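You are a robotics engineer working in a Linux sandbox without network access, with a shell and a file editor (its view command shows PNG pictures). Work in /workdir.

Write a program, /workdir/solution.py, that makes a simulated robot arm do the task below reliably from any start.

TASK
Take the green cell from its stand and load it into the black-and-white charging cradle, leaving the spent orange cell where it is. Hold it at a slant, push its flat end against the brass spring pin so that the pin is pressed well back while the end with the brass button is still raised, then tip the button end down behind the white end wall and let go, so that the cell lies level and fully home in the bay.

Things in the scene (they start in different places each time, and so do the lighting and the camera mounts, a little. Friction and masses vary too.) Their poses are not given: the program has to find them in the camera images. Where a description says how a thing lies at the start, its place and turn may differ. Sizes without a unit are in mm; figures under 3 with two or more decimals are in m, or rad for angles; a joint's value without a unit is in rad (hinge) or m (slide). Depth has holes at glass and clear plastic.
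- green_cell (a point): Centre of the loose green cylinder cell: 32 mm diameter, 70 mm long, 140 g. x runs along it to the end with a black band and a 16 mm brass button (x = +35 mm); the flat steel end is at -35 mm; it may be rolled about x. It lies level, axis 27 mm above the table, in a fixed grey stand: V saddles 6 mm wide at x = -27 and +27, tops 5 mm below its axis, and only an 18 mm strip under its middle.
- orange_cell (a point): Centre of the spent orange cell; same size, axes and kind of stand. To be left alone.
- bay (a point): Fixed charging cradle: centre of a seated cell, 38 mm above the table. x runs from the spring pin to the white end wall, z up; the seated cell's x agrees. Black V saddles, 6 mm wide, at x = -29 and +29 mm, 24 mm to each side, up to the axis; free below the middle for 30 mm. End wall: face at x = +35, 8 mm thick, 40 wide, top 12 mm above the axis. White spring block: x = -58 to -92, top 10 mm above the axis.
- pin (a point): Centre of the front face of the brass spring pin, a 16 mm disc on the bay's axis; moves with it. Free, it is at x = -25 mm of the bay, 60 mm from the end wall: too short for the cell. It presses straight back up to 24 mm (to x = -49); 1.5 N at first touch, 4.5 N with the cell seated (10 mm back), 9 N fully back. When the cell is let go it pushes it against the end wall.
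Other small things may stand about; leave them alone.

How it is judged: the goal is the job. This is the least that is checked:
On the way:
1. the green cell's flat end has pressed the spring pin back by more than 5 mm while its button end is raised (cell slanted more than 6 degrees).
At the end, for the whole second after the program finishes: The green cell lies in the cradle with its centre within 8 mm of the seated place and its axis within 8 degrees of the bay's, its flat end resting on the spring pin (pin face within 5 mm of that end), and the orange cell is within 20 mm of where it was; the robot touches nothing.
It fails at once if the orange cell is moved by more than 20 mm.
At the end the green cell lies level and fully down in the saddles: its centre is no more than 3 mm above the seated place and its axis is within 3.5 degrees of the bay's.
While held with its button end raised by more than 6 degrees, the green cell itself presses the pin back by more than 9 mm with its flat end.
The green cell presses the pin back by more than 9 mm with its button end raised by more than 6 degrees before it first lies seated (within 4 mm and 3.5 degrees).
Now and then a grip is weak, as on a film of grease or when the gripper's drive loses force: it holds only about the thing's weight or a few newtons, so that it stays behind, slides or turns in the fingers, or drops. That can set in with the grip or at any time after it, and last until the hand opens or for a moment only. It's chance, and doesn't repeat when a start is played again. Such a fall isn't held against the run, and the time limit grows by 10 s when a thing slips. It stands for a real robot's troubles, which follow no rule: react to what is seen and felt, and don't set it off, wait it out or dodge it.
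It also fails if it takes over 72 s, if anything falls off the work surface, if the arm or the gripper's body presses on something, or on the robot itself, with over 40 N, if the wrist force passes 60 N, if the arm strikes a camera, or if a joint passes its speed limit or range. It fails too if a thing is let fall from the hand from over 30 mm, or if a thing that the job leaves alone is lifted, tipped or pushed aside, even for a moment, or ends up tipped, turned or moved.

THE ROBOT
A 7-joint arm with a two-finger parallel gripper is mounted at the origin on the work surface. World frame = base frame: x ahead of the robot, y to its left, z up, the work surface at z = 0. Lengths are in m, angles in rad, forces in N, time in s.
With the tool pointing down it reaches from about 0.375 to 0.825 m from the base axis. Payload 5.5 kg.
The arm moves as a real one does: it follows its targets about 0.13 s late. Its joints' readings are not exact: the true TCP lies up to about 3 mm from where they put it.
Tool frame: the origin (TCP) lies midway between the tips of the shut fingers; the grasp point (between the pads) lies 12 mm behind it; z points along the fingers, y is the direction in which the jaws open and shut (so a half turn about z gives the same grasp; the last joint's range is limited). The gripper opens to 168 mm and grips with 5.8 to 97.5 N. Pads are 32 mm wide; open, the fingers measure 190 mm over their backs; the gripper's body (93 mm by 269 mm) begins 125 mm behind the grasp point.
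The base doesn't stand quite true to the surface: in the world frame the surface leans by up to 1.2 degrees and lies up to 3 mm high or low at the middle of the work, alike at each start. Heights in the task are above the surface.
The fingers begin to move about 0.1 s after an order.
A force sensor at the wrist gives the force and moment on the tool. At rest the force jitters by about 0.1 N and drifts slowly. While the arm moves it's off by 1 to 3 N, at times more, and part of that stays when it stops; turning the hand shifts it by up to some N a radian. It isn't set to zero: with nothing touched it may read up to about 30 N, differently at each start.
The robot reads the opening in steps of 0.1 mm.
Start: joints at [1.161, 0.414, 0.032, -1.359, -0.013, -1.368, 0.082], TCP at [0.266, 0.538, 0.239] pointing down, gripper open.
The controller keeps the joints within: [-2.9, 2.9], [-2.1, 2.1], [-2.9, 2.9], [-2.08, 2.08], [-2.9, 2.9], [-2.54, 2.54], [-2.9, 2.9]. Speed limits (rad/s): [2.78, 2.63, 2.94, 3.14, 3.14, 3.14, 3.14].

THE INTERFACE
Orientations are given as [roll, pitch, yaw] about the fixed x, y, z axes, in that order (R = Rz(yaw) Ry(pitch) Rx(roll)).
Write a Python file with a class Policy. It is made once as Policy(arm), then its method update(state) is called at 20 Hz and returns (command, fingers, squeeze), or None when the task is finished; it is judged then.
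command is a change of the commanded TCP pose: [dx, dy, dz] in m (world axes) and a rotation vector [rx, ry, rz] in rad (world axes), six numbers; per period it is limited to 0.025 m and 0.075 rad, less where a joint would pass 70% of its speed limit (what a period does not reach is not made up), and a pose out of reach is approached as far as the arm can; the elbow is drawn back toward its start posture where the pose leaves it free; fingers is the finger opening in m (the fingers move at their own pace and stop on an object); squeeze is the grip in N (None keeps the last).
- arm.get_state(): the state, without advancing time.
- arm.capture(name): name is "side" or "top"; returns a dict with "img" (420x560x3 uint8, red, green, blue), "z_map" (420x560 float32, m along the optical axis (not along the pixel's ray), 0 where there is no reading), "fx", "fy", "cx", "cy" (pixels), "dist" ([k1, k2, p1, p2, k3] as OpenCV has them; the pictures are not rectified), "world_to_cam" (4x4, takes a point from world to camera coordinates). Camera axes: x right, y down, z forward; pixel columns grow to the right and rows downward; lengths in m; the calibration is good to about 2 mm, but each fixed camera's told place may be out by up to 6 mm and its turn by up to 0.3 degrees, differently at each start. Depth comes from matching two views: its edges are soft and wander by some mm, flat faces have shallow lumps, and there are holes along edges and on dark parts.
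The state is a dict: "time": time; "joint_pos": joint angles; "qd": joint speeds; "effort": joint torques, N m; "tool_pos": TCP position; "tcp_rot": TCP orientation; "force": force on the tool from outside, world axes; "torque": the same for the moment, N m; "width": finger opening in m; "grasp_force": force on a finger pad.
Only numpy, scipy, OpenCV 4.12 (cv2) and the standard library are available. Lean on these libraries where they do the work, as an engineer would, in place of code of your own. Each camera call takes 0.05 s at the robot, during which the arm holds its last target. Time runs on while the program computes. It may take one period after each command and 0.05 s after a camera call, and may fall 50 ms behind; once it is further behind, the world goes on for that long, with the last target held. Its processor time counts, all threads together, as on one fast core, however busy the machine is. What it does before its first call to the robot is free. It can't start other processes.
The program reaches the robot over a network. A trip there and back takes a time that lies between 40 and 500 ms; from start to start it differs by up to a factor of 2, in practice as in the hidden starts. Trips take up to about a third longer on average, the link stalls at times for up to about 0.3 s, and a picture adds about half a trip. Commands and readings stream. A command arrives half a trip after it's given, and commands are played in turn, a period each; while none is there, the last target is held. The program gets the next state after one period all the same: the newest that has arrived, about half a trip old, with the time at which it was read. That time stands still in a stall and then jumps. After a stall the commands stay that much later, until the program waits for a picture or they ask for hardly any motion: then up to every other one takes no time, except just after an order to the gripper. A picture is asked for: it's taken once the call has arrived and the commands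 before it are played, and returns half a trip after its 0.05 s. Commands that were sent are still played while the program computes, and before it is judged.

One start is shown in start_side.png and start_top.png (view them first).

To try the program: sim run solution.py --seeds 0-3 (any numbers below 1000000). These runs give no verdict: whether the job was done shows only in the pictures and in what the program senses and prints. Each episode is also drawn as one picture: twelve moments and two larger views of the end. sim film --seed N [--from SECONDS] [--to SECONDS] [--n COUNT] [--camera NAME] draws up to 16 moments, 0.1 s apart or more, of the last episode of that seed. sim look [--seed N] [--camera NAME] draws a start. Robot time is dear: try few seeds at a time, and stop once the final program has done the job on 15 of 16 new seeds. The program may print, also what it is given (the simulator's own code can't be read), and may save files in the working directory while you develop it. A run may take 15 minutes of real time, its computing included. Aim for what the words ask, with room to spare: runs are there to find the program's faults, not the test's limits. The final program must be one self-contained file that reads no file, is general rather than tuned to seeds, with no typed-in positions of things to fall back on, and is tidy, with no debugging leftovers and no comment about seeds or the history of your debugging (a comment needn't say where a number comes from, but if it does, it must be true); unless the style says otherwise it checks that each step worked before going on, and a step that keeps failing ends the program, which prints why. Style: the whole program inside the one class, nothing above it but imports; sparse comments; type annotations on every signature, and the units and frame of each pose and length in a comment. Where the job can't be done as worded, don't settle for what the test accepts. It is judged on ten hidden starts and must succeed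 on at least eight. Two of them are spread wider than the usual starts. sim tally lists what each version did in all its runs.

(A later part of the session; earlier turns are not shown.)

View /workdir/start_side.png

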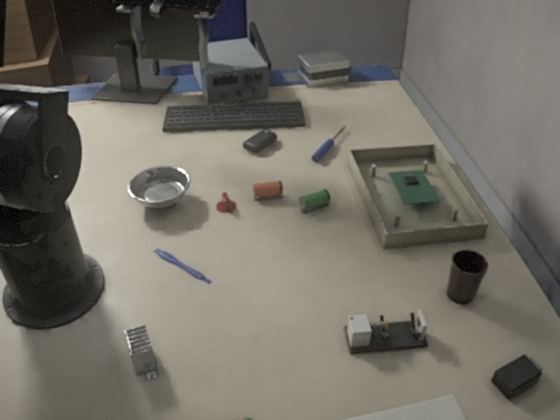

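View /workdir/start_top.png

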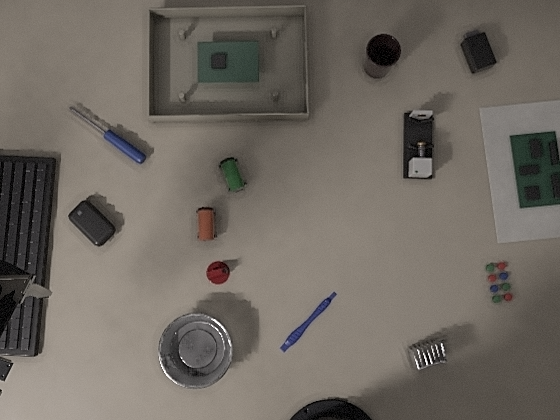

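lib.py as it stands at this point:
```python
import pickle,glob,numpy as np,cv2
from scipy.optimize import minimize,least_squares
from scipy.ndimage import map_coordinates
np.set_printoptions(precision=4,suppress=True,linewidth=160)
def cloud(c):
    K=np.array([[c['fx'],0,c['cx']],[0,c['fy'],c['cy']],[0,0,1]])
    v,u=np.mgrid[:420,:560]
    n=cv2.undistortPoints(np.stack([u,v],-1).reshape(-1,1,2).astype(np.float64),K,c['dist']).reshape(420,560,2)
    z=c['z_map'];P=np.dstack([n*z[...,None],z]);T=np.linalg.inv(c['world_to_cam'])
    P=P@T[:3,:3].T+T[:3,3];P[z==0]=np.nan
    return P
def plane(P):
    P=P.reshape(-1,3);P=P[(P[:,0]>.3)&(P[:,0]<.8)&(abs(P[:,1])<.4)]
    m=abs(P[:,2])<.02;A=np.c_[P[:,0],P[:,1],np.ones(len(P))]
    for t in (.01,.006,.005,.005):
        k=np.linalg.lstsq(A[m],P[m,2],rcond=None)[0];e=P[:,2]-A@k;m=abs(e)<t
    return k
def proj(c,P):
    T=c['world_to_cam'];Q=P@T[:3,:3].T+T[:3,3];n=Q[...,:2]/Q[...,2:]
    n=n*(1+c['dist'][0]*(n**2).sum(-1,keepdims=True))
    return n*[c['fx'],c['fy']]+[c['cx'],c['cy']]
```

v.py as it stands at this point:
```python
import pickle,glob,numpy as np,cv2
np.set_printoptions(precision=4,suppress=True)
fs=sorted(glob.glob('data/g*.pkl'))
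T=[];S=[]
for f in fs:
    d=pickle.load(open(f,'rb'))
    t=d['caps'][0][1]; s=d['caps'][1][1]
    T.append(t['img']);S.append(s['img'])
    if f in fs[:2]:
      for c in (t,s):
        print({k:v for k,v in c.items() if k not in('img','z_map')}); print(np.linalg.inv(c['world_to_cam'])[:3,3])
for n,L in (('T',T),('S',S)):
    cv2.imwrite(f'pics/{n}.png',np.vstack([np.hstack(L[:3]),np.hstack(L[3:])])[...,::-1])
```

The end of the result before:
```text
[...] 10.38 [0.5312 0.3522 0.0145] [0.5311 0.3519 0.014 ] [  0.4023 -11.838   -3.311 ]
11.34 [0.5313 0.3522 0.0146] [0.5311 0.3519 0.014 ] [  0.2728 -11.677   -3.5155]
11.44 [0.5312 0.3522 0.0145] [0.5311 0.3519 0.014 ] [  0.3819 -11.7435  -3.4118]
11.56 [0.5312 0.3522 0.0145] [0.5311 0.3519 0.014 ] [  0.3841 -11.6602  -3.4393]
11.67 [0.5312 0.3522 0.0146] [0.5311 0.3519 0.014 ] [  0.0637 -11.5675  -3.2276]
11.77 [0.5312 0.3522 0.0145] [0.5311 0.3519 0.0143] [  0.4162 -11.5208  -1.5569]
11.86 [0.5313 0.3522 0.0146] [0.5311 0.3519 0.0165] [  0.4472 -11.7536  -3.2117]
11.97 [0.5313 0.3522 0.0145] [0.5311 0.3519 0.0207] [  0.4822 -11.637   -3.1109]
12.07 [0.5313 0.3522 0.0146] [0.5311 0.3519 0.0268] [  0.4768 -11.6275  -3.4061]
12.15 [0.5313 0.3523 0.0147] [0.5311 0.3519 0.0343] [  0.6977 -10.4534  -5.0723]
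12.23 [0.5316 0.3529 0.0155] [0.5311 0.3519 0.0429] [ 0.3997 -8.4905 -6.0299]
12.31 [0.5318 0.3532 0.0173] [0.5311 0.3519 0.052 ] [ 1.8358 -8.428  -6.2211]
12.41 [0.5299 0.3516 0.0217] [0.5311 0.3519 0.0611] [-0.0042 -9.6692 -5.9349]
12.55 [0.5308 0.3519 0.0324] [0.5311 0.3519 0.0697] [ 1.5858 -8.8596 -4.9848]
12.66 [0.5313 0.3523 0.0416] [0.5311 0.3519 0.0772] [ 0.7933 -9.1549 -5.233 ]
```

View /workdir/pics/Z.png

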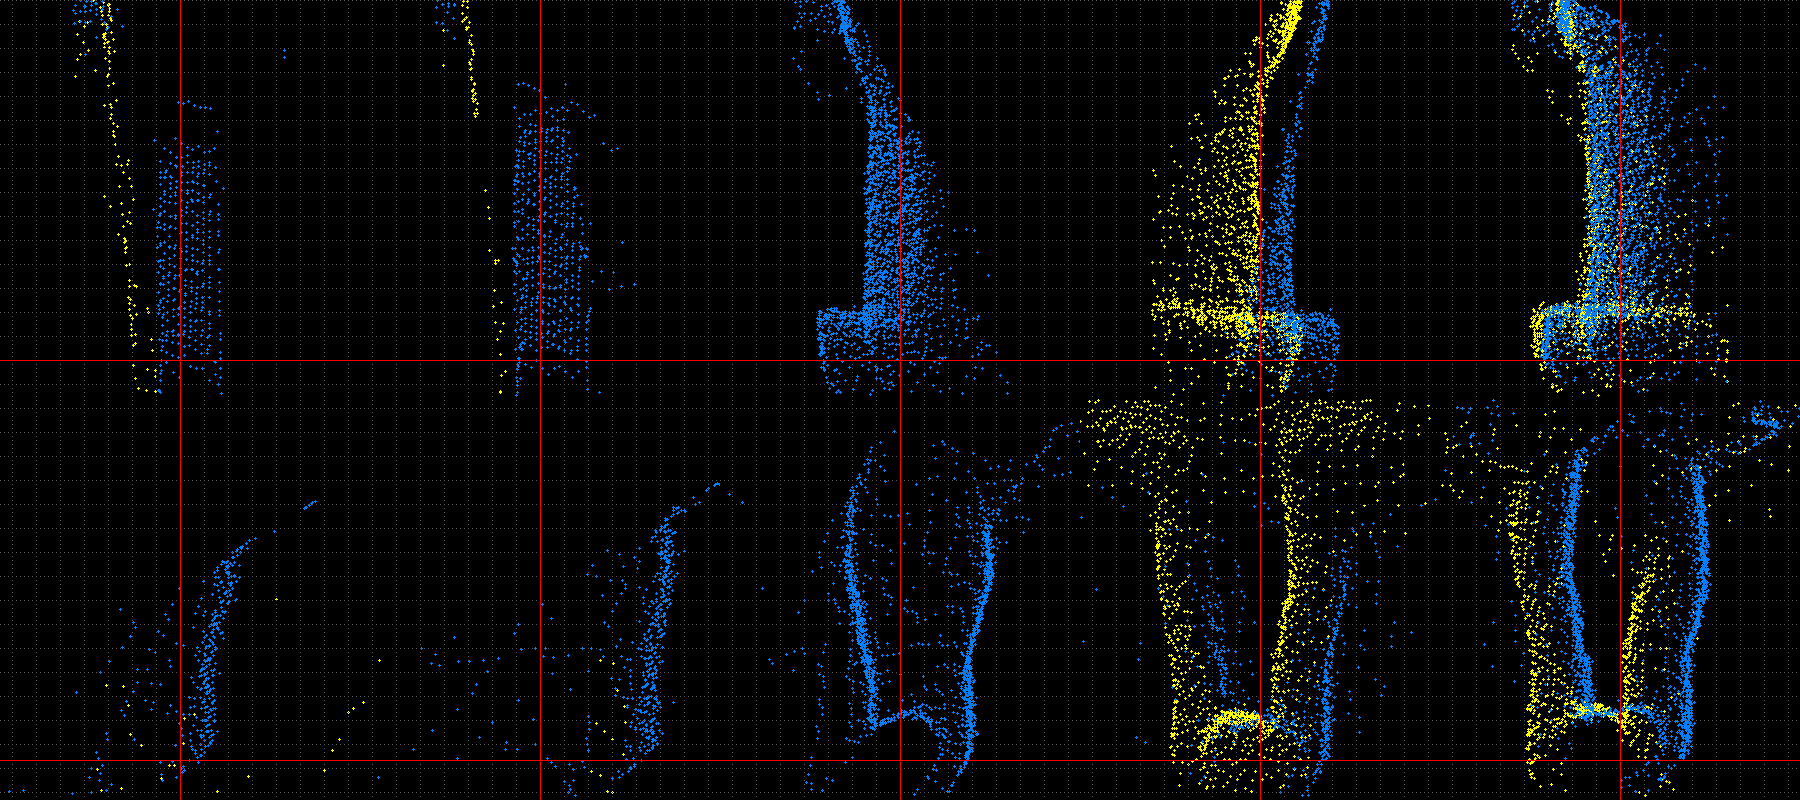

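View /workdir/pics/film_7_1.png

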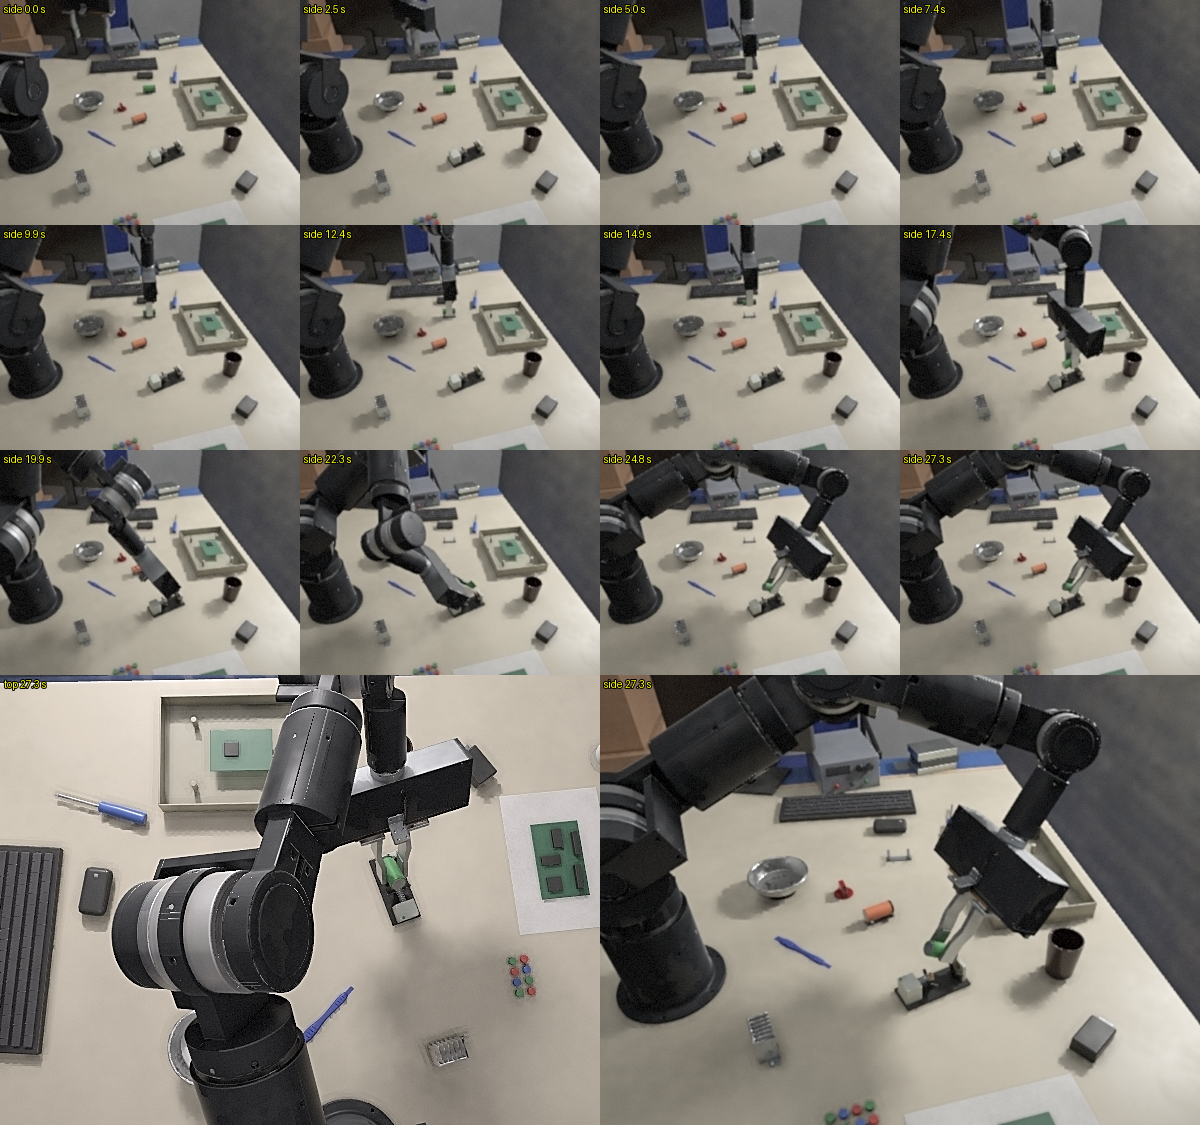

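```bash
cd /workdir; cat > v6.py <<'E'
from lib import *
from scipy.spatial.transform import Rotation as Ro
import itertools
log,caps=pickle.load(open('data/e1.pkl','rb'))
L=log[::6]
def rots(q,sg):
    R=np.eye(3);o=[R]
    for i in range(7):
        R=R@Ro.from_rotvec(np.eye(3)[2 if i%2==0 else 1]*q[i]*sg[i]).as_matrix();o.append(R)
    return o
best=[]
for sg in itertools.product([1,-1],repeat=3):
    sg=[1,1,sg[0],-1,sg[1],-1,sg[2]]
    e=max(np.abs(rots(s['joint_pos'],sg)[-1]@np.diag([-1,-1,1])-Ro.from_euler('xyz',s['tcp_rot']).as_matrix()).max() for s,_ in L);best.append((e,sg))
print(sorted(best)[:2]);sg=min(best)[1]
A=np.vstack([np.hstack([np.eye(3)[:,2:]]+[rots(s['joint_pos'],sg)[i][:,[0,2]] for i in (3,5,7)]+[rots(s['joint_pos'],sg)[i][:,:1] for i in (1,)]) for s,_ in L]);b=np.concatenate([s['tool_pos'] for s,_ in L])
x=np.linalg.lstsq(A,b,rcond=None)[0];print(x,abs(A@x-b).max())
for n,a,b,st,p in caps:
    w=st['tool_pos']-Ro.from_euler('xyz',st['tcp_rot']).as_matrix()[:,2]*x[6];print(n,w,np.linalg.norm(w-[0,0,x[0]]),st['joint_pos'][3])
P=cloud(caps[0][1]);print('cup',np.nanpercentile(P[50:100,350:400,2],[90,99]),'tray',np.nanpercentile(P[10:130,140:310,2],99))
T=[]
for n,a,b,st,p in caps:
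  if n in('bay-0.5','bay0.8','bay0','open'):
    r=[]
    for c in (a,b):
        u,v=proj(c,st['tool_pos']).astype(int);im=c['img'][v-45:v+25,u-35:u+35,::-1]
        r.append(cv2.resize(im,(490,490),interpolation=cv2.INTER_CUBIC))
    T.append(np.vstack(r))
cv2.imwrite('pics/Z.png',np.hstack(T))
E
python3 v6.py
```

View /workdir/pics/Z.png

```text
[(np.float64(1.1102230246251565e-15), [1, 1, 1, -1, 1, -1, 1]), (np.float64(1.0932249803396348), [1, 1, -1, -1, -1, -1, -1])]
[ 0.3464 -0.0683  0.3229 -0.0571  0.4129 -0.0514  0.4136  0.0548] 0.06871540931029484
start [0.2663 0.5378 0.6516] 0.6732789281084652 -1.3597195321870756
shut [0.5312 0.3524 0.5341] 0.6645181009975119 -1.3677445491487146
open [0.5313 0.3522 0.5041] 0.6565976818731035 -1.4172442834029693
down [0.5314 0.3522 0.4272] 0.6426140473361217 -1.493936714041812
grip [0.5312 0.3522 0.4282] 0.6425809311779457 -1.5014258790675976
lift [0.5313 0.3522 0.5043] 0.6567091363770909 -1.4443025199976907
bay0 [ 0.5451 -0.0998  0.4992] 0.5748105326446975 -1.6865973364055866
bay0.5 [ 0.3568 -0.1608  0.4485] 0.40443062558608606 -2.0678187993510897
bay0.8 [ 0.2759 -0.188   0.3851] 0.3360704626736139 -2.0745619951928553
bay-0.5 [ 0.7501 -0.0336  0.4299] 0.7555087300939495 -0.8665860202027579
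cup [0.0714 0.082 ] tray 0.03687846540987692
```

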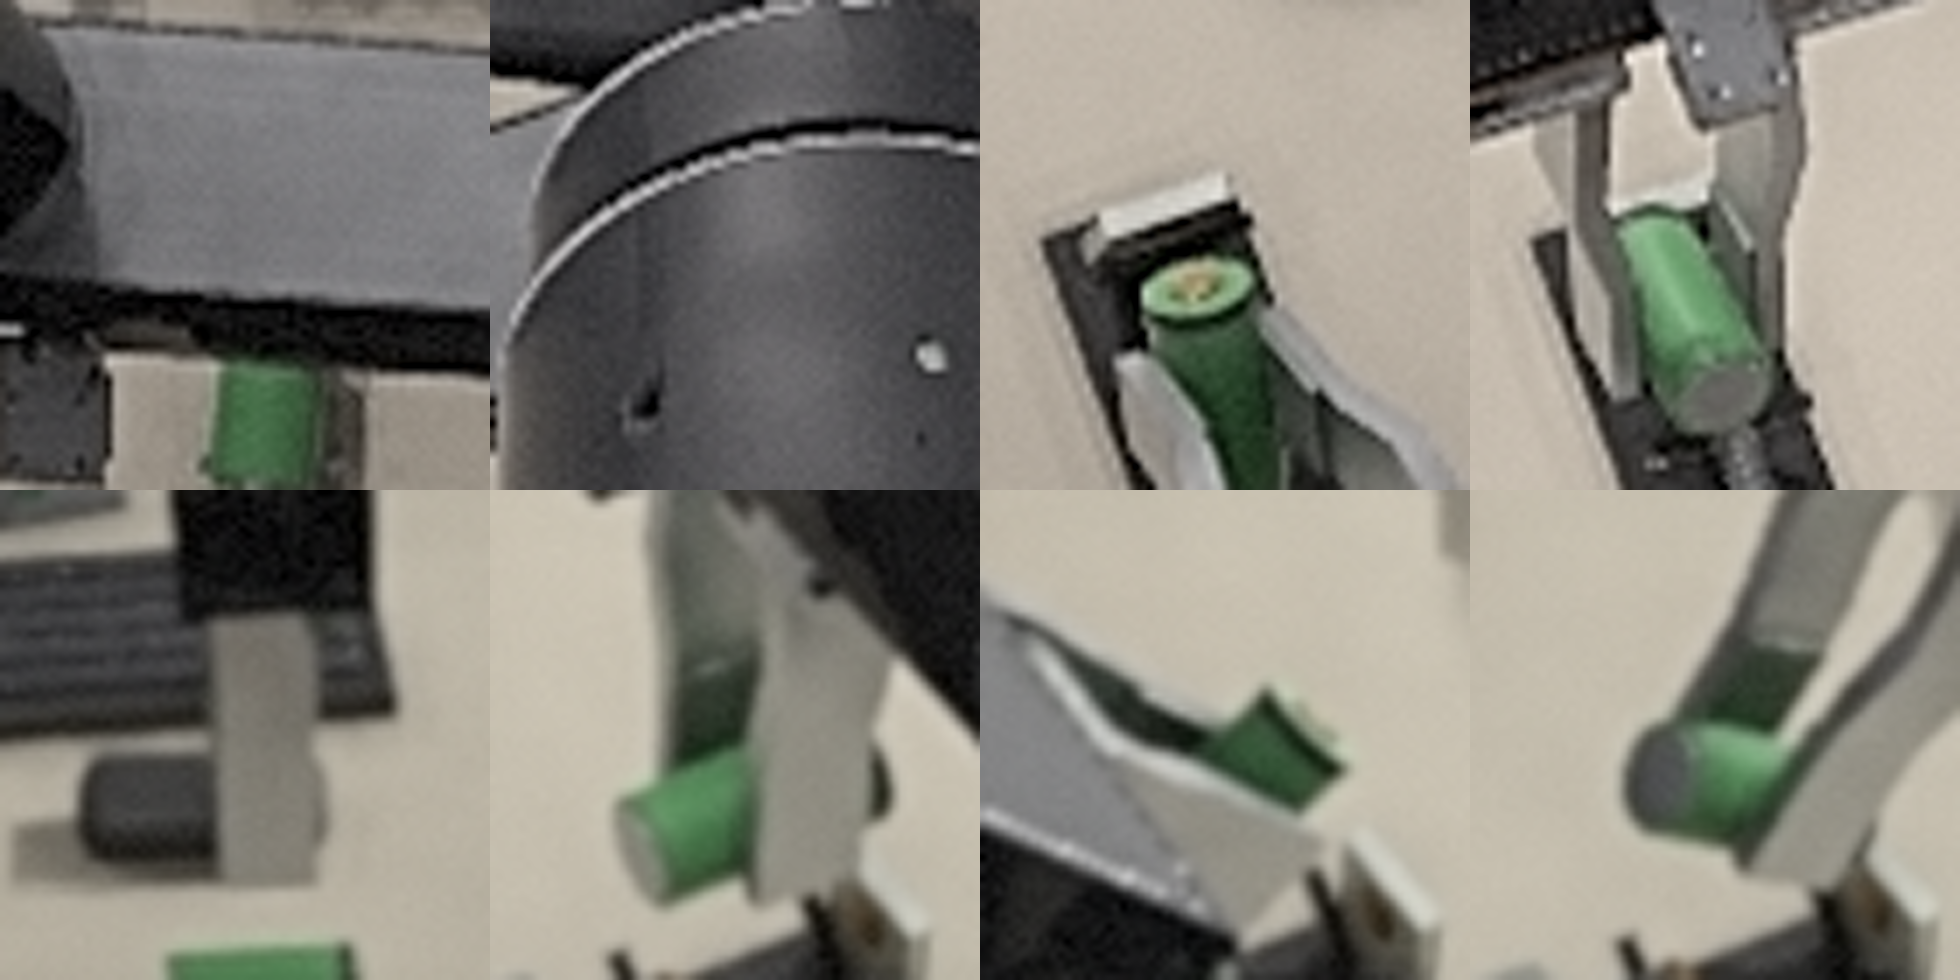

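```bash
cd /workdir; cat > solution.py <<'E'
from collections.abc import Callable, Generator
from typing import Any

import cv2
import numpy as np
from scipy.optimize import differential_evolution
from scipy.spatial import cKDTree
from scipy.spatial.transform import Rotation


class Policy:
    """Loads the green cell into the charging cradle.

    Units are m, rad, N and s. The table frame is the world frame levelled so that the
    surface is z = 0. A pose is [x, y, z, yaw, pitch] in the table frame as the cameras
    see it, with positive pitch raising the body's +x end. The hand's origin is the TCP;
    its z runs up the fingers and its x toward the button end of the cell it takes.
    """

    Array = np.ndarray
    View = dict[str, Any]
    Steps = Generator[np.ndarray, None, Any]

    PERIOD = 0.05  # s

    # Cell frame, m.
    RADIUS = 0.016
    HALF_LENGTH = 0.035
    BAND = (0.029, 0.033)

    # Bay frame, m. Boxes are (low corner, high corner).
    BAY_HEIGHT = 0.038
    PLATE = ((-0.096, -0.030, -0.038), (0.047, 0.030, -0.030))
    BLOCK = ((-0.092, -0.020, -0.030), (-0.058, 0.020, 0.010))
    WALL = ((0.035, -0.020, -0.030), (0.043, 0.020, 0.012))

    # Hand frame, m. The profile is (height above the tip, inner face, back), from the pad.
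    PAD_HALF_WIDTH = 0.016
    FINGER = ((0.0, 0.0, 0.011), (0.038, 0.0, 0.011), (0.075, 0.008, 0.019), (0.105, 0.008, 0.019))
    WRIST_HEIGHT = 0.40
    WRIST_REACH = (0.43, 0.78)  # m from the base axis

    OPENING = 0.056  # m
    GRIP_SHIFT = 0.0035  # m toward the button: centres the fingers between the saddles
    GRIP_DEPTH = 0.011  # m from the cell's axis down to the finger tips
    FIRM, LIGHT = 35.0, 9.0  # N
    SLANT = 0.44  # rad
    PRESSED = (-0.041, 0.003)  # x, z of the flat end in the bay frame, m
    CARRY_HEIGHT = 0.095  # m, cell's axis above the table
    ATTEMPTS = 4

    def __init__(self, arm: Any) -> None:
        self.arm = arm
        self.state: dict[str, Any] = {}
        self.fingers = self.OPENING
        self.squeeze = self.FIRM
        self.rays: dict[str, np.ndarray] = {}
        self.levelling = {"top": np.eye(4), "side": np.eye(4)}  # told world to table frame
        self.table = np.eye(4)  # robot's world to table frame
        self.offset = np.zeros(3)  # TCP as seen minus TCP as read, m, table frame
        self.half_turns = 0  # hand yaw minus tool yaw, in half turns
        self.held = np.zeros(5)  # pose of the cell in the hand frame
        self.script = self._run()

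    def update(self, state: dict[str, Any]) -> tuple[Array, float, float] | None:
        self.state = state
        try:
            return next(self.script), self.fingers, self.squeeze
        except StopIteration:
            print("Done: the cell lies seated in the cradle.")
        except RuntimeError as error:
            print(f"Stopped: {error}.")
        return None

    # Geometry

    @staticmethod
    def _rotation(pose: Array) -> Rotation:
        return Rotation.from_euler("yz", np.stack([-pose[..., 4], pose[..., 3]], axis=-1))

    @staticmethod
    def _wrap(angle: float) -> float:
        return (angle + np.pi) % (2 * np.pi) - np.pi

    @staticmethod
    def _transform(matrix: Array, points: Array) -> Array:
        return points @ matrix[:3, :3].T + matrix[:3, 3]

    def _compose(self, base: Array, local: Array) -> Array:
        """Table-frame pose of `local`, given in the frame of a base of nearly its yaw."""
        return base + np.r_[self._rotation(base).apply(local[:3]), local[3:]]

    def _relative(self, base: Array, pose: Array) -> Array:
        """The inverse of _compose: `pose` in the frame of `base`."""
        gap = pose - base
        return np.r_[self._rotation(base).inv().apply(gap[:3]), self._wrap(gap[3]), gap[4]]

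    def _hand_for(self, cell: Array) -> Array:
        """Hand pose that puts the held cell at pose `cell`."""
        hand = cell - np.r_[0, 0, 0, self.held[3:]]
        hand[:3] -= self._rotation(hand).apply(self.held[:3])
        return hand

    def _in_bay(self, x: float, z: float, slant: float, y: float = 0.0) -> Array:
        """Cell pose with its flat end at x, y, z (m, bay frame) and slanted by `slant` (rad)."""
        reach = self.HALF_LENGTH
        local = np.array([x + reach * np.cos(slant), y, z + reach * np.sin(slant), 0, slant])
        return self._compose(self.bay, local)

    # Cameras

    def _capture(self, name: str) -> View:
        view = dict(self.arm.capture(name), name=name)
        if name not in self.rays:
            rows, cols = view["z_map"].shape
            pixels = np.mgrid[:cols, :rows].T.reshape(-1, 1, 2).astype(np.float32)
            matrix = np.array([[view["fx"], 0, view["cx"]], [0, view["fy"], view["cy"]], [0, 0, 1]])
            flat = cv2.undistortPoints(pixels, matrix, np.asarray(view["dist"]))
            self.rays[name] = np.dstack([flat.reshape(rows, cols, 2), np.ones((rows, cols))])
        red, green, blue = cv2.split(cv2.GaussianBlur(view["img"].astype(np.float32), (0, 0), 0.6))
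        view["light"] = np.log((red + green + blue) / 3 + 25)
        view["green"] = (green - np.maximum(red, blue)) / (red + green + blue + 40)
        return self._place(view)

    def _place(self, view: View) -> View:
        view["to_table"] = self.levelling[view["name"]] @ np.linalg.inv(view["world_to_cam"])
        view["to_camera"] = np.linalg.inv(view["to_table"])
        return view

    def _cloud(self, view: View) -> Array:
        """Table-frame point of each pixel, m; NaN where there is no depth."""
        depth = np.where(view["z_map"] > 0, view["z_map"], np.nan)
        return self._transform(view["to_table"], self.rays[view["name"]] * depth[..., None])

    def _project(self, view: View, points: Array) -> tuple[Array, Array]:
        """Pixels and depths (m) of table-frame points; batched, unlike cv2.projectPoints."""
        x, y, z = np.moveaxis(self._transform(view["to_camera"], points), -1, 0)
        x, y = x / z, y / z
        k1, k2, p1, p2, k3 = view["dist"]
        r2 = x * x + y * y
        gain = 1 + r2 * (k1 + r2 * (k2 + r2 * k3)) + 2 * (p1 * y + p2 * x)
        u = (x * gain + p2 * r2) * view["fx"] + view["cx"]
        v = (y * gain + p1 * r2) * view["fy"] + view["cy"]
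        return np.stack([u, v], axis=-1), z

    @staticmethod
    def _sample(image: Array, pixels: Array) -> Array:
        if pixels.size == 0:
            return np.zeros(pixels.shape[:-1])
        grid = pixels.astype(np.float32).reshape(-1, *pixels.shape[-2:])
        values = cv2.remap(image, grid, None, cv2.INTER_LINEAR, borderMode=cv2.BORDER_REPLICATE)
        return values.reshape(pixels.shape[:-1])

    def _level(self, view: View) -> Array:
        """Transform from this camera's told world to the table frame, from a plane fit."""
        points = self._cloud(view)[::3, ::3].reshape(-1, 3)
        reach = np.hypot(points[:, 0], points[:, 1])
        points = points[(points[:, 0] > 0.3) & (reach < 0.8) & (np.abs(points[:, 2]) < 0.03)]
        if len(points) < 500:
            raise RuntimeError(f"the {view['name']} camera does not see the table")
        design = np.c_[points[:, :2], np.ones(len(points))]
        keep = np.ones(len(points), bool)
        for band in (0.008, 0.005, 0.004, 0.004):
            plane = np.linalg.lstsq(design[keep], points[keep, 2], rcond=None)[0]
            keep = np.abs(design @ plane - points[:, 2]) < band
        matrix = np.eye(4)
        matrix[:3, :3] = Rotation.align_vectors([0, 0, 1], [-plane[0], -plane[1], 1])[0].as_matrix()
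        matrix[2, 3] = -plane[2]
        return matrix

    # Models: from the eye's place in the body frame they give the outline (rows of point,
    # tangent, outward direction) and points on faces that the eye sees squarely, all in m.

    @staticmethod
    def _edge(start: Array, end: Array, first: Array, second: Array, eye: Array) -> Array:
        """Outline rows of the edge between faces with these normals, if it is a silhouette."""
        length = np.linalg.norm(end - start)
        if (first @ (eye - start)) * (second @ (eye - start)) > 0:
            return np.empty((0, 9))
        count = int(length / 0.004) + 1
        points = np.linspace(start, end, 2 * count + 1)[1::2]
        return np.c_[points, np.tile(np.r_[(end - start) / length, first + second], (count, 1))]

    def _box_outline(self, box: tuple, eye: Array) -> Array:
        corners, axes, rows = np.array(box), np.eye(3), []
        for along, a, b in ((0, 1, 2), (1, 2, 0), (2, 0, 1)):
            for i, j in np.ndindex(2, 2):
                ends = corners.copy()
                ends[:, a], ends[:, b] = corners[i, a], corners[j, b]
                rows.append(self._edge(*ends, (2 * i - 1) * axes[a], (2 * j - 1) * axes[b], eye))
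        return np.vstack(rows)

    def _cradle_model(self, eye: Array) -> tuple[Array, Array]:
        plate = self._box_outline(self.PLATE, eye)
        white = np.vstack([self._box_outline(box, eye) for box in (self.BLOCK, self.WALL)])
        return np.vstack([plate, white]), np.empty((0, 3))

    def _finger_model(self, eye: Array) -> tuple[Array, Array]:
        x, y, z = np.eye(3)
        half, rows, faces = self.PAD_HALF_WIDTH, [], [np.empty((0, 3))]
        for side in (-1, 1):
            for column, normal in ((1, -side * y), (2, side * y)):
                spine = [side * (self.state["width"] / 2 + knot[column]) * y + knot[0] * z for knot in self.FINGER]
                rows.append(self._edge(spine[0] - half * x, spine[0] + half * x, normal, -z, eye))
                for low, high in zip(spine, spine[1:]):
                    rows += [self._edge(low + half * s, high + half * s, normal, s, eye) for s in (x, -x)]
                if column == 2 and normal @ eye > 0.35 * np.linalg.norm(eye):
                    faces += [np.linspace(spine[0] + 0.012 * z, spine[1], 8), np.linspace(spine[1], spine[2], 8)]
            for s in (x, -x):
                tip = [half * s + side * (self.state["width"] / 2 + gap) * y for gap in self.FINGER[0][1:]]
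                rows.append(self._edge(*tip, s, -z, eye))
        return np.vstack(rows), np.vstack(faces)

    def _ring(self, eye: Array, x: Array, angle: Array) -> tuple[Array, Array]:
        """Points and normals on the cell's sleeve; angle 0 (rad) faces the eye."""
        x, angle = (a.ravel() for a in np.meshgrid(x, np.arctan2(eye[2], eye[1]) + angle))
        normals = np.c_[np.zeros_like(x), np.cos(angle), np.sin(angle)]
        return self.RADIUS * normals + np.outer(x, [1, 0, 0]), normals

    def _cell_model(self, eye: Array) -> tuple[Array, Array]:
        axis, flat, band = np.array([1.0, 0, 0]), -self.HALF_LENGTH + 0.001, self.BAND[0]
        points, normals = self._ring(eye, np.linspace(flat + 0.003, band - 0.003, 20), np.array([-1, 1]) * np.pi / 2)
        rows = [np.c_[points, np.tile(axis, (len(points), 1)), normals]]
        for x in (flat, band):
            points, normals = self._ring(eye, np.array([x]), np.linspace(-1.1, 1.1, 12))
            rows.append(np.c_[points, np.cross(axis, normals), np.tile(np.sign(x) * axis, (len(points), 1))])
        faces, _ = self._ring(eye, np.linspace(flat + 0.006, band - 0.003, 12), np.array([-0.35, 0, 0.35]))
        return np.vstack(rows), faces

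    def _eye(self, view: View, pose: Array) -> Array:
        return self._rotation(pose).inv().apply(view["to_table"][:3, 3] - pose[:3])

    def _unhidden(self, view: View, points: Array) -> Array:
        pixels, depth = self._project(view, points)
        seen = self._sample(view["z_map"], np.round(pixels))
        inside = np.all((pixels > 1) & (pixels < np.array(view["z_map"].shape[::-1]) - 2), axis=-1)
        return inside & ((seen == 0) | (seen > depth - 0.035))

    def _fit(self, views: list[View], model: Callable, feature: str, guess: Array, span: Array) -> tuple[Array, float]:
        """Pose within guess +- span whose outline best fits the pictures, and its support.

        The support is the number of outline points that lie on a clear edge.
        """
        rotation, terms = self._rotation(guess), []
        for view in views:
            outline, faces = model(self._eye(view, guess))
            outline = outline[self._unhidden(view, rotation.apply(outline[:, :3]) + guess[:3])]
            faces = faces[self._unhidden(view, rotation.apply(faces) + guess[:3])]
            if len(outline) < 8:
                continue
            points = rotation.apply(outline[:, :3]) + guess[:3]
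            pixels = self._project(view, points)[0]
            tangent, outward = (
                self._project(view, points + 1e-3 * rotation.apply(outline[:, k:k + 3]))[0] - pixels for k in (3, 6)
            )
            normal = tangent[:, ::-1] * [1, -1] / np.linalg.norm(tangent, axis=1, keepdims=True)
            normal *= np.sign(np.sum(normal * outward, axis=1, keepdims=True))
            terms.append((view, np.vstack([outline[:, :3], faces]), normal))
        if not terms:
            return guess, 0.0
        free = span > 0

        def scores(steps: np.ndarray) -> tuple[np.ndarray, np.ndarray]:
            poses = np.tile(guess, (steps.shape[1], 1))
            poses[:, free] += steps.T * span[free]
            turns = self._rotation(poses).as_matrix().transpose(0, 2, 1)
            edges, surfaces = 0.0, 0.0
            for view, body, normal in terms:
                pixels, depth = self._project(view, body @ turns + poses[:, None, :3])
                rim, face = pixels[:, :len(normal)], pixels[:, len(normal):]
                step = self._sample(view[feature], rim - 0.8 * normal) - self._sample(view[feature], rim + 0.8 * normal)
                step = np.maximum(step, 0) / 0.05 if feature == "green" else np.abs(step) / 0.15
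                edges += np.sum(np.log1p(step), axis=1)
                miss = self._sample(view["z_map"], face) - depth[:, len(normal):]
                surfaces += np.sum(np.exp(-0.5 * (miss / 0.005) ** 2), axis=1)
            return edges, surfaces

        def cost(steps: np.ndarray) -> np.ndarray:
            edges, surfaces = scores(steps)
            return np.sum(steps ** 2, axis=0) - edges - 0.6 * surfaces

        best = differential_evolution(
            cost, [(-1, 1)] * free.sum(), popsize=14, maxiter=30, tol=1e-3, mutation=(0.4, 0.8), recombination=0.9,
            polish=False, vectorized=True, updating="deferred", rng=0, x0=np.zeros(free.sum()),
        ).x
        pose = guess.copy()
        pose[free] += best * span[free]
        return pose, float(scores(best[:, None])[0][0])

    # Finding things

    def _blobs(self, mask: Array, cloud: Array, least: int, most: int) -> list[Array]:
        """Table-frame points of each patch of the mask with a pixel count in this range."""
        _, labels, stats, _ = cv2.connectedComponentsWithStats(mask.astype(np.uint8))
        sizes = stats[:, cv2.CC_STAT_AREA]
        return [cloud[labels == i] for i in np.flatnonzero((sizes >= least) & (sizes <= most)) if i]

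    def _guess_bay(self, view: View) -> Array:
        """Rough bay pose: a white block and a white wall at the ends of a black plate."""
        cloud = self._cloud(view)
        block_x, block_z = (self.BLOCK[0][0] + self.BLOCK[1][0]) / 2, self.BLOCK[1][2]
        floor = self.PLATE[1][2]
        block = [(block_x + x, y, block_z) for x in (-0.008, 0.008) for y in (-0.01, 0.01)]
        wall = [(0.039, y, self.WALL[1][2]) for y in (-0.012, -0.004, 0.004, 0.012)]
        plate = [(x, y, floor) for x in (-0.045, -0.015, 0.0, 0.015) for y in (-0.018, 0.018)]
        body = np.array(block + wall + plate)
        yaws = np.arange(-np.pi, np.pi, 0.03)
        best, best_score = None, 0.0
        tall = np.abs(cloud[..., 2] - self.BAY_HEIGHT - block_z) < 0.009
        for blob in self._blobs(tall, cloud, 100, 900):
            poses = np.zeros((len(yaws), 5))
            poses[:, :2] = blob[:, :2].mean(axis=0) - block_x * np.c_[np.cos(yaws), np.sin(yaws)]
            poses[:, 2], poses[:, 3] = self.BAY_HEIGHT, yaws
            turns = self._rotation(poses).as_matrix().transpose(0, 2, 1)
            pixels, depth = self._project(view, body @ turns + poses[:, None, :3])
            shape = np.exp(-np.abs(self._sample(view["z_map"], pixels) - depth) / 0.015).mean(axis=1)
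            light = self._sample(view["light"], pixels)
            white = np.minimum(light[:, :4].mean(axis=1), light[:, 4:8].mean(axis=1))
            score = shape * (white - light[:, 8:].mean(axis=1))
            if score.max() > best_score:
                best, best_score = poses[score.argmax()], score.max()
        if best_score < 0.25:
            raise RuntimeError("the cradle was not found")
        return best

    def _survey(self) -> list[View]:
        """Level both cameras, find the bay, and shift the cameras to agree on it."""
        views = [self._capture(name) for name in self.levelling]
        for view in views:
            self.levelling[view["name"]] = self._level(view)
            self._place(view)
        matrices = np.array(list(self.levelling.values()))
        self.table = matrices.mean(axis=0)
        self.table[:3, :3] = Rotation.from_matrix(matrices[:, :3, :3]).mean().as_matrix()

        guess, poses = self._guess_bay(views[0]), []
        for view, reach in zip(views, (0.008, 0.024)):
            rough, _ = self._fit([view], self._cradle_model, "light", guess, np.array([reach, reach, 0, 0.12, 0]))
            guess, support = self._fit([view], self._cradle_model, "light", rough, np.array([0.003, 0.003, 0, 0.03, 0]))
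            if support < 50:
                raise RuntimeError(f"the cradle's outline is unclear in the {view['name']} picture")
            poses.append(guess)
        self.bay = np.mean(poses, axis=0)
        for view, pose in zip(views, poses):
            self.levelling[view["name"]][:2, 3] += self.bay[:2] - pose[:2]
            self._place(view)

        cloud = self._cloud(views[0])
        self.clutter = cloud[cv2.blur(np.nan_to_num(cloud[..., 2]), (5, 5)) > 0.004]
        self.clutter = self.clutter[np.isfinite(self.clutter[:, 2])][::3]
        return views

    def _band_darkness(self, views: list[View], cell: Array) -> float:
        """How much darker the place of the black band is than the sleeve, in log brightness."""
        contrasts = []
        for view in views:
            eye, angles = self._eye(view, cell), np.linspace(-0.7, 0.7, 7)
            band, sleeve = (
                self._rotation(cell).apply(self._ring(eye, np.array([x]), angles)[0]) + cell[:3]
                for x in (np.mean(self.BAND), self.BAND[0] - 0.007)
            )
            contrast = np.subtract(*(self._sample(view["light"], self._project(view, p)[0]) for p in (sleeve, band)))
            contrasts += list(contrast[self._unhidden(view, band)])
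        return float(np.mean(contrasts)) if contrasts else 0.0

    def _find_cell(self, views: list[View]) -> Array | None:
        """Pose of the green cell, searched for over the whole table."""
        found = []
        for view in views:
            cloud = self._cloud(view)
            mask = (view["green"] > 0.06) & (cloud[..., 2] > 0.012) & (cloud[..., 2] < 0.1)
            for blob in self._blobs(mask, cloud, 120, 1100):
                centre = blob.mean(axis=0)
                _, spread, axes = np.linalg.svd(blob - centre, full_matrices=False)
                length, breadth = spread[:2] * np.sqrt(12 / len(blob))
                if not (0.045 < length < 0.085 and 0.018 < breadth < 0.045):
                    continue
                sight = view["to_table"][:3, 3] - centre
                centre -= 0.65 * self.RADIUS * sight / np.linalg.norm(sight)
                guess = np.r_[centre, np.arctan2(axes[0, 1], axes[0, 0]), np.arcsin(axes[0, 2])]
                found.append(self._fit(views, self._cell_model, "green", guess, np.array([0.009] * 3 + [0.3] * 2)))
            if found and max(support for _, support in found) > 80:
                break
        if not found:
            return None
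        cell, support = max(found, key=lambda item: item[1])
        if support < 35:
            return None
        turned = self._compose(cell, np.array([self.BAND[0] - self.HALF_LENGTH, 0, 0, np.pi, -2 * cell[4]]))
        cell = max(cell, turned, key=lambda pose: self._band_darkness(views, pose))
        return self._fit(views, self._cell_model, "green", cell, np.array([0.003] * 3 + [0.08] * 2))[0]
E
cat > off.py <<'E'
from lib import *
import importlib,time,solution
class Arm:
    def __init__(s,c): s.c=c
    def capture(s,n): return s.c[n]
def overlay(p,v,model,pose,h=45,k=5):
    o,f=model(p._eye(v,pose));u,w=p._project(v,pose[:3])[0].astype(int)
    im=np.pad(v['img'],((h,h),(h,h),(0,0)))[w:w+2*h,u:u+2*h,::-1];im=cv2.resize(im,None,fx=k,fy=k,interpolation=cv2.INTER_CUBIC)
    for P,c in((o[:,:3],(0,0,255)),(f,(255,0,0))):
        if len(P)==0: continue
        P=p._rotation(pose).apply(P)+pose[:3];P=P[p._unhidden(v,P)]
        for q in p._project(v,P)[0]:
            q=((q-[u-h,w-h]+.5)*k-.5).round().astype(int);cv2.circle(im,tuple(map(int,q)),1,c,-1)
    return im
if __name__=='__main__':
  rows=[]
  for f in sorted(glob.glob('data/g*.pkl')):
    d=pickle.load(open(f,'rb'))
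    for i in (0,2,4):
        p=solution.Policy(Arm(dict(d['caps'][i:i+2])));fit=p._fit;L=[]
        def F(*a):
            r=fit(*a);L.append(r);return r
        p._fit=F
        t=time.process_time();V=p._survey();t1=time.process_time();c=p._find_cell(V)
        print(f[5:7],'bay',p.bay,'dyaw %.2f'%np.degrees(L[1][0][3]-L[3][0][3]),'cell',c,[round(x[1]) for x in L],'band %.2f %.2f'%(p._band_darkness(V,c),p._band_darkness(V,p._compose(c,np.array([-.006,0,0,np.pi,-2*c[4]])))),'%.2f %.2f'%(t1-t,time.process_time()-t1))
    rows.append(np.hstack([overlay(p,v,p._cradle_model,p.bay,56,4) for v in V]+[overlay(p,v,p._cell_model,c,28,8) for v in V]))
  cv2.imwrite('pics/Z.png',np.vstack(rows[:4]))
E
export OMP_NUM_THREADS=1 OPENBLAS_NUM_THREADS=1; python3 -c "import scipy;print(scipy.__version__)"; python3 off.py
```

View /workdir/pics/Z.png

```text
1.16.1
Traceback (most recent call last):
  File "/workdir/off.py", line 20, in <module>
    p=solution.Policy(Arm(dict(d['caps'][i:i+2])));fit=p._fit;L=[]
  File "/workdir/solution.py", line 63, in __init__
    self.script = self._run()
                  ^^^^^^^^^
AttributeError: 'Policy' object has no attribute '_run'. Did you mean: '_ring'?
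```

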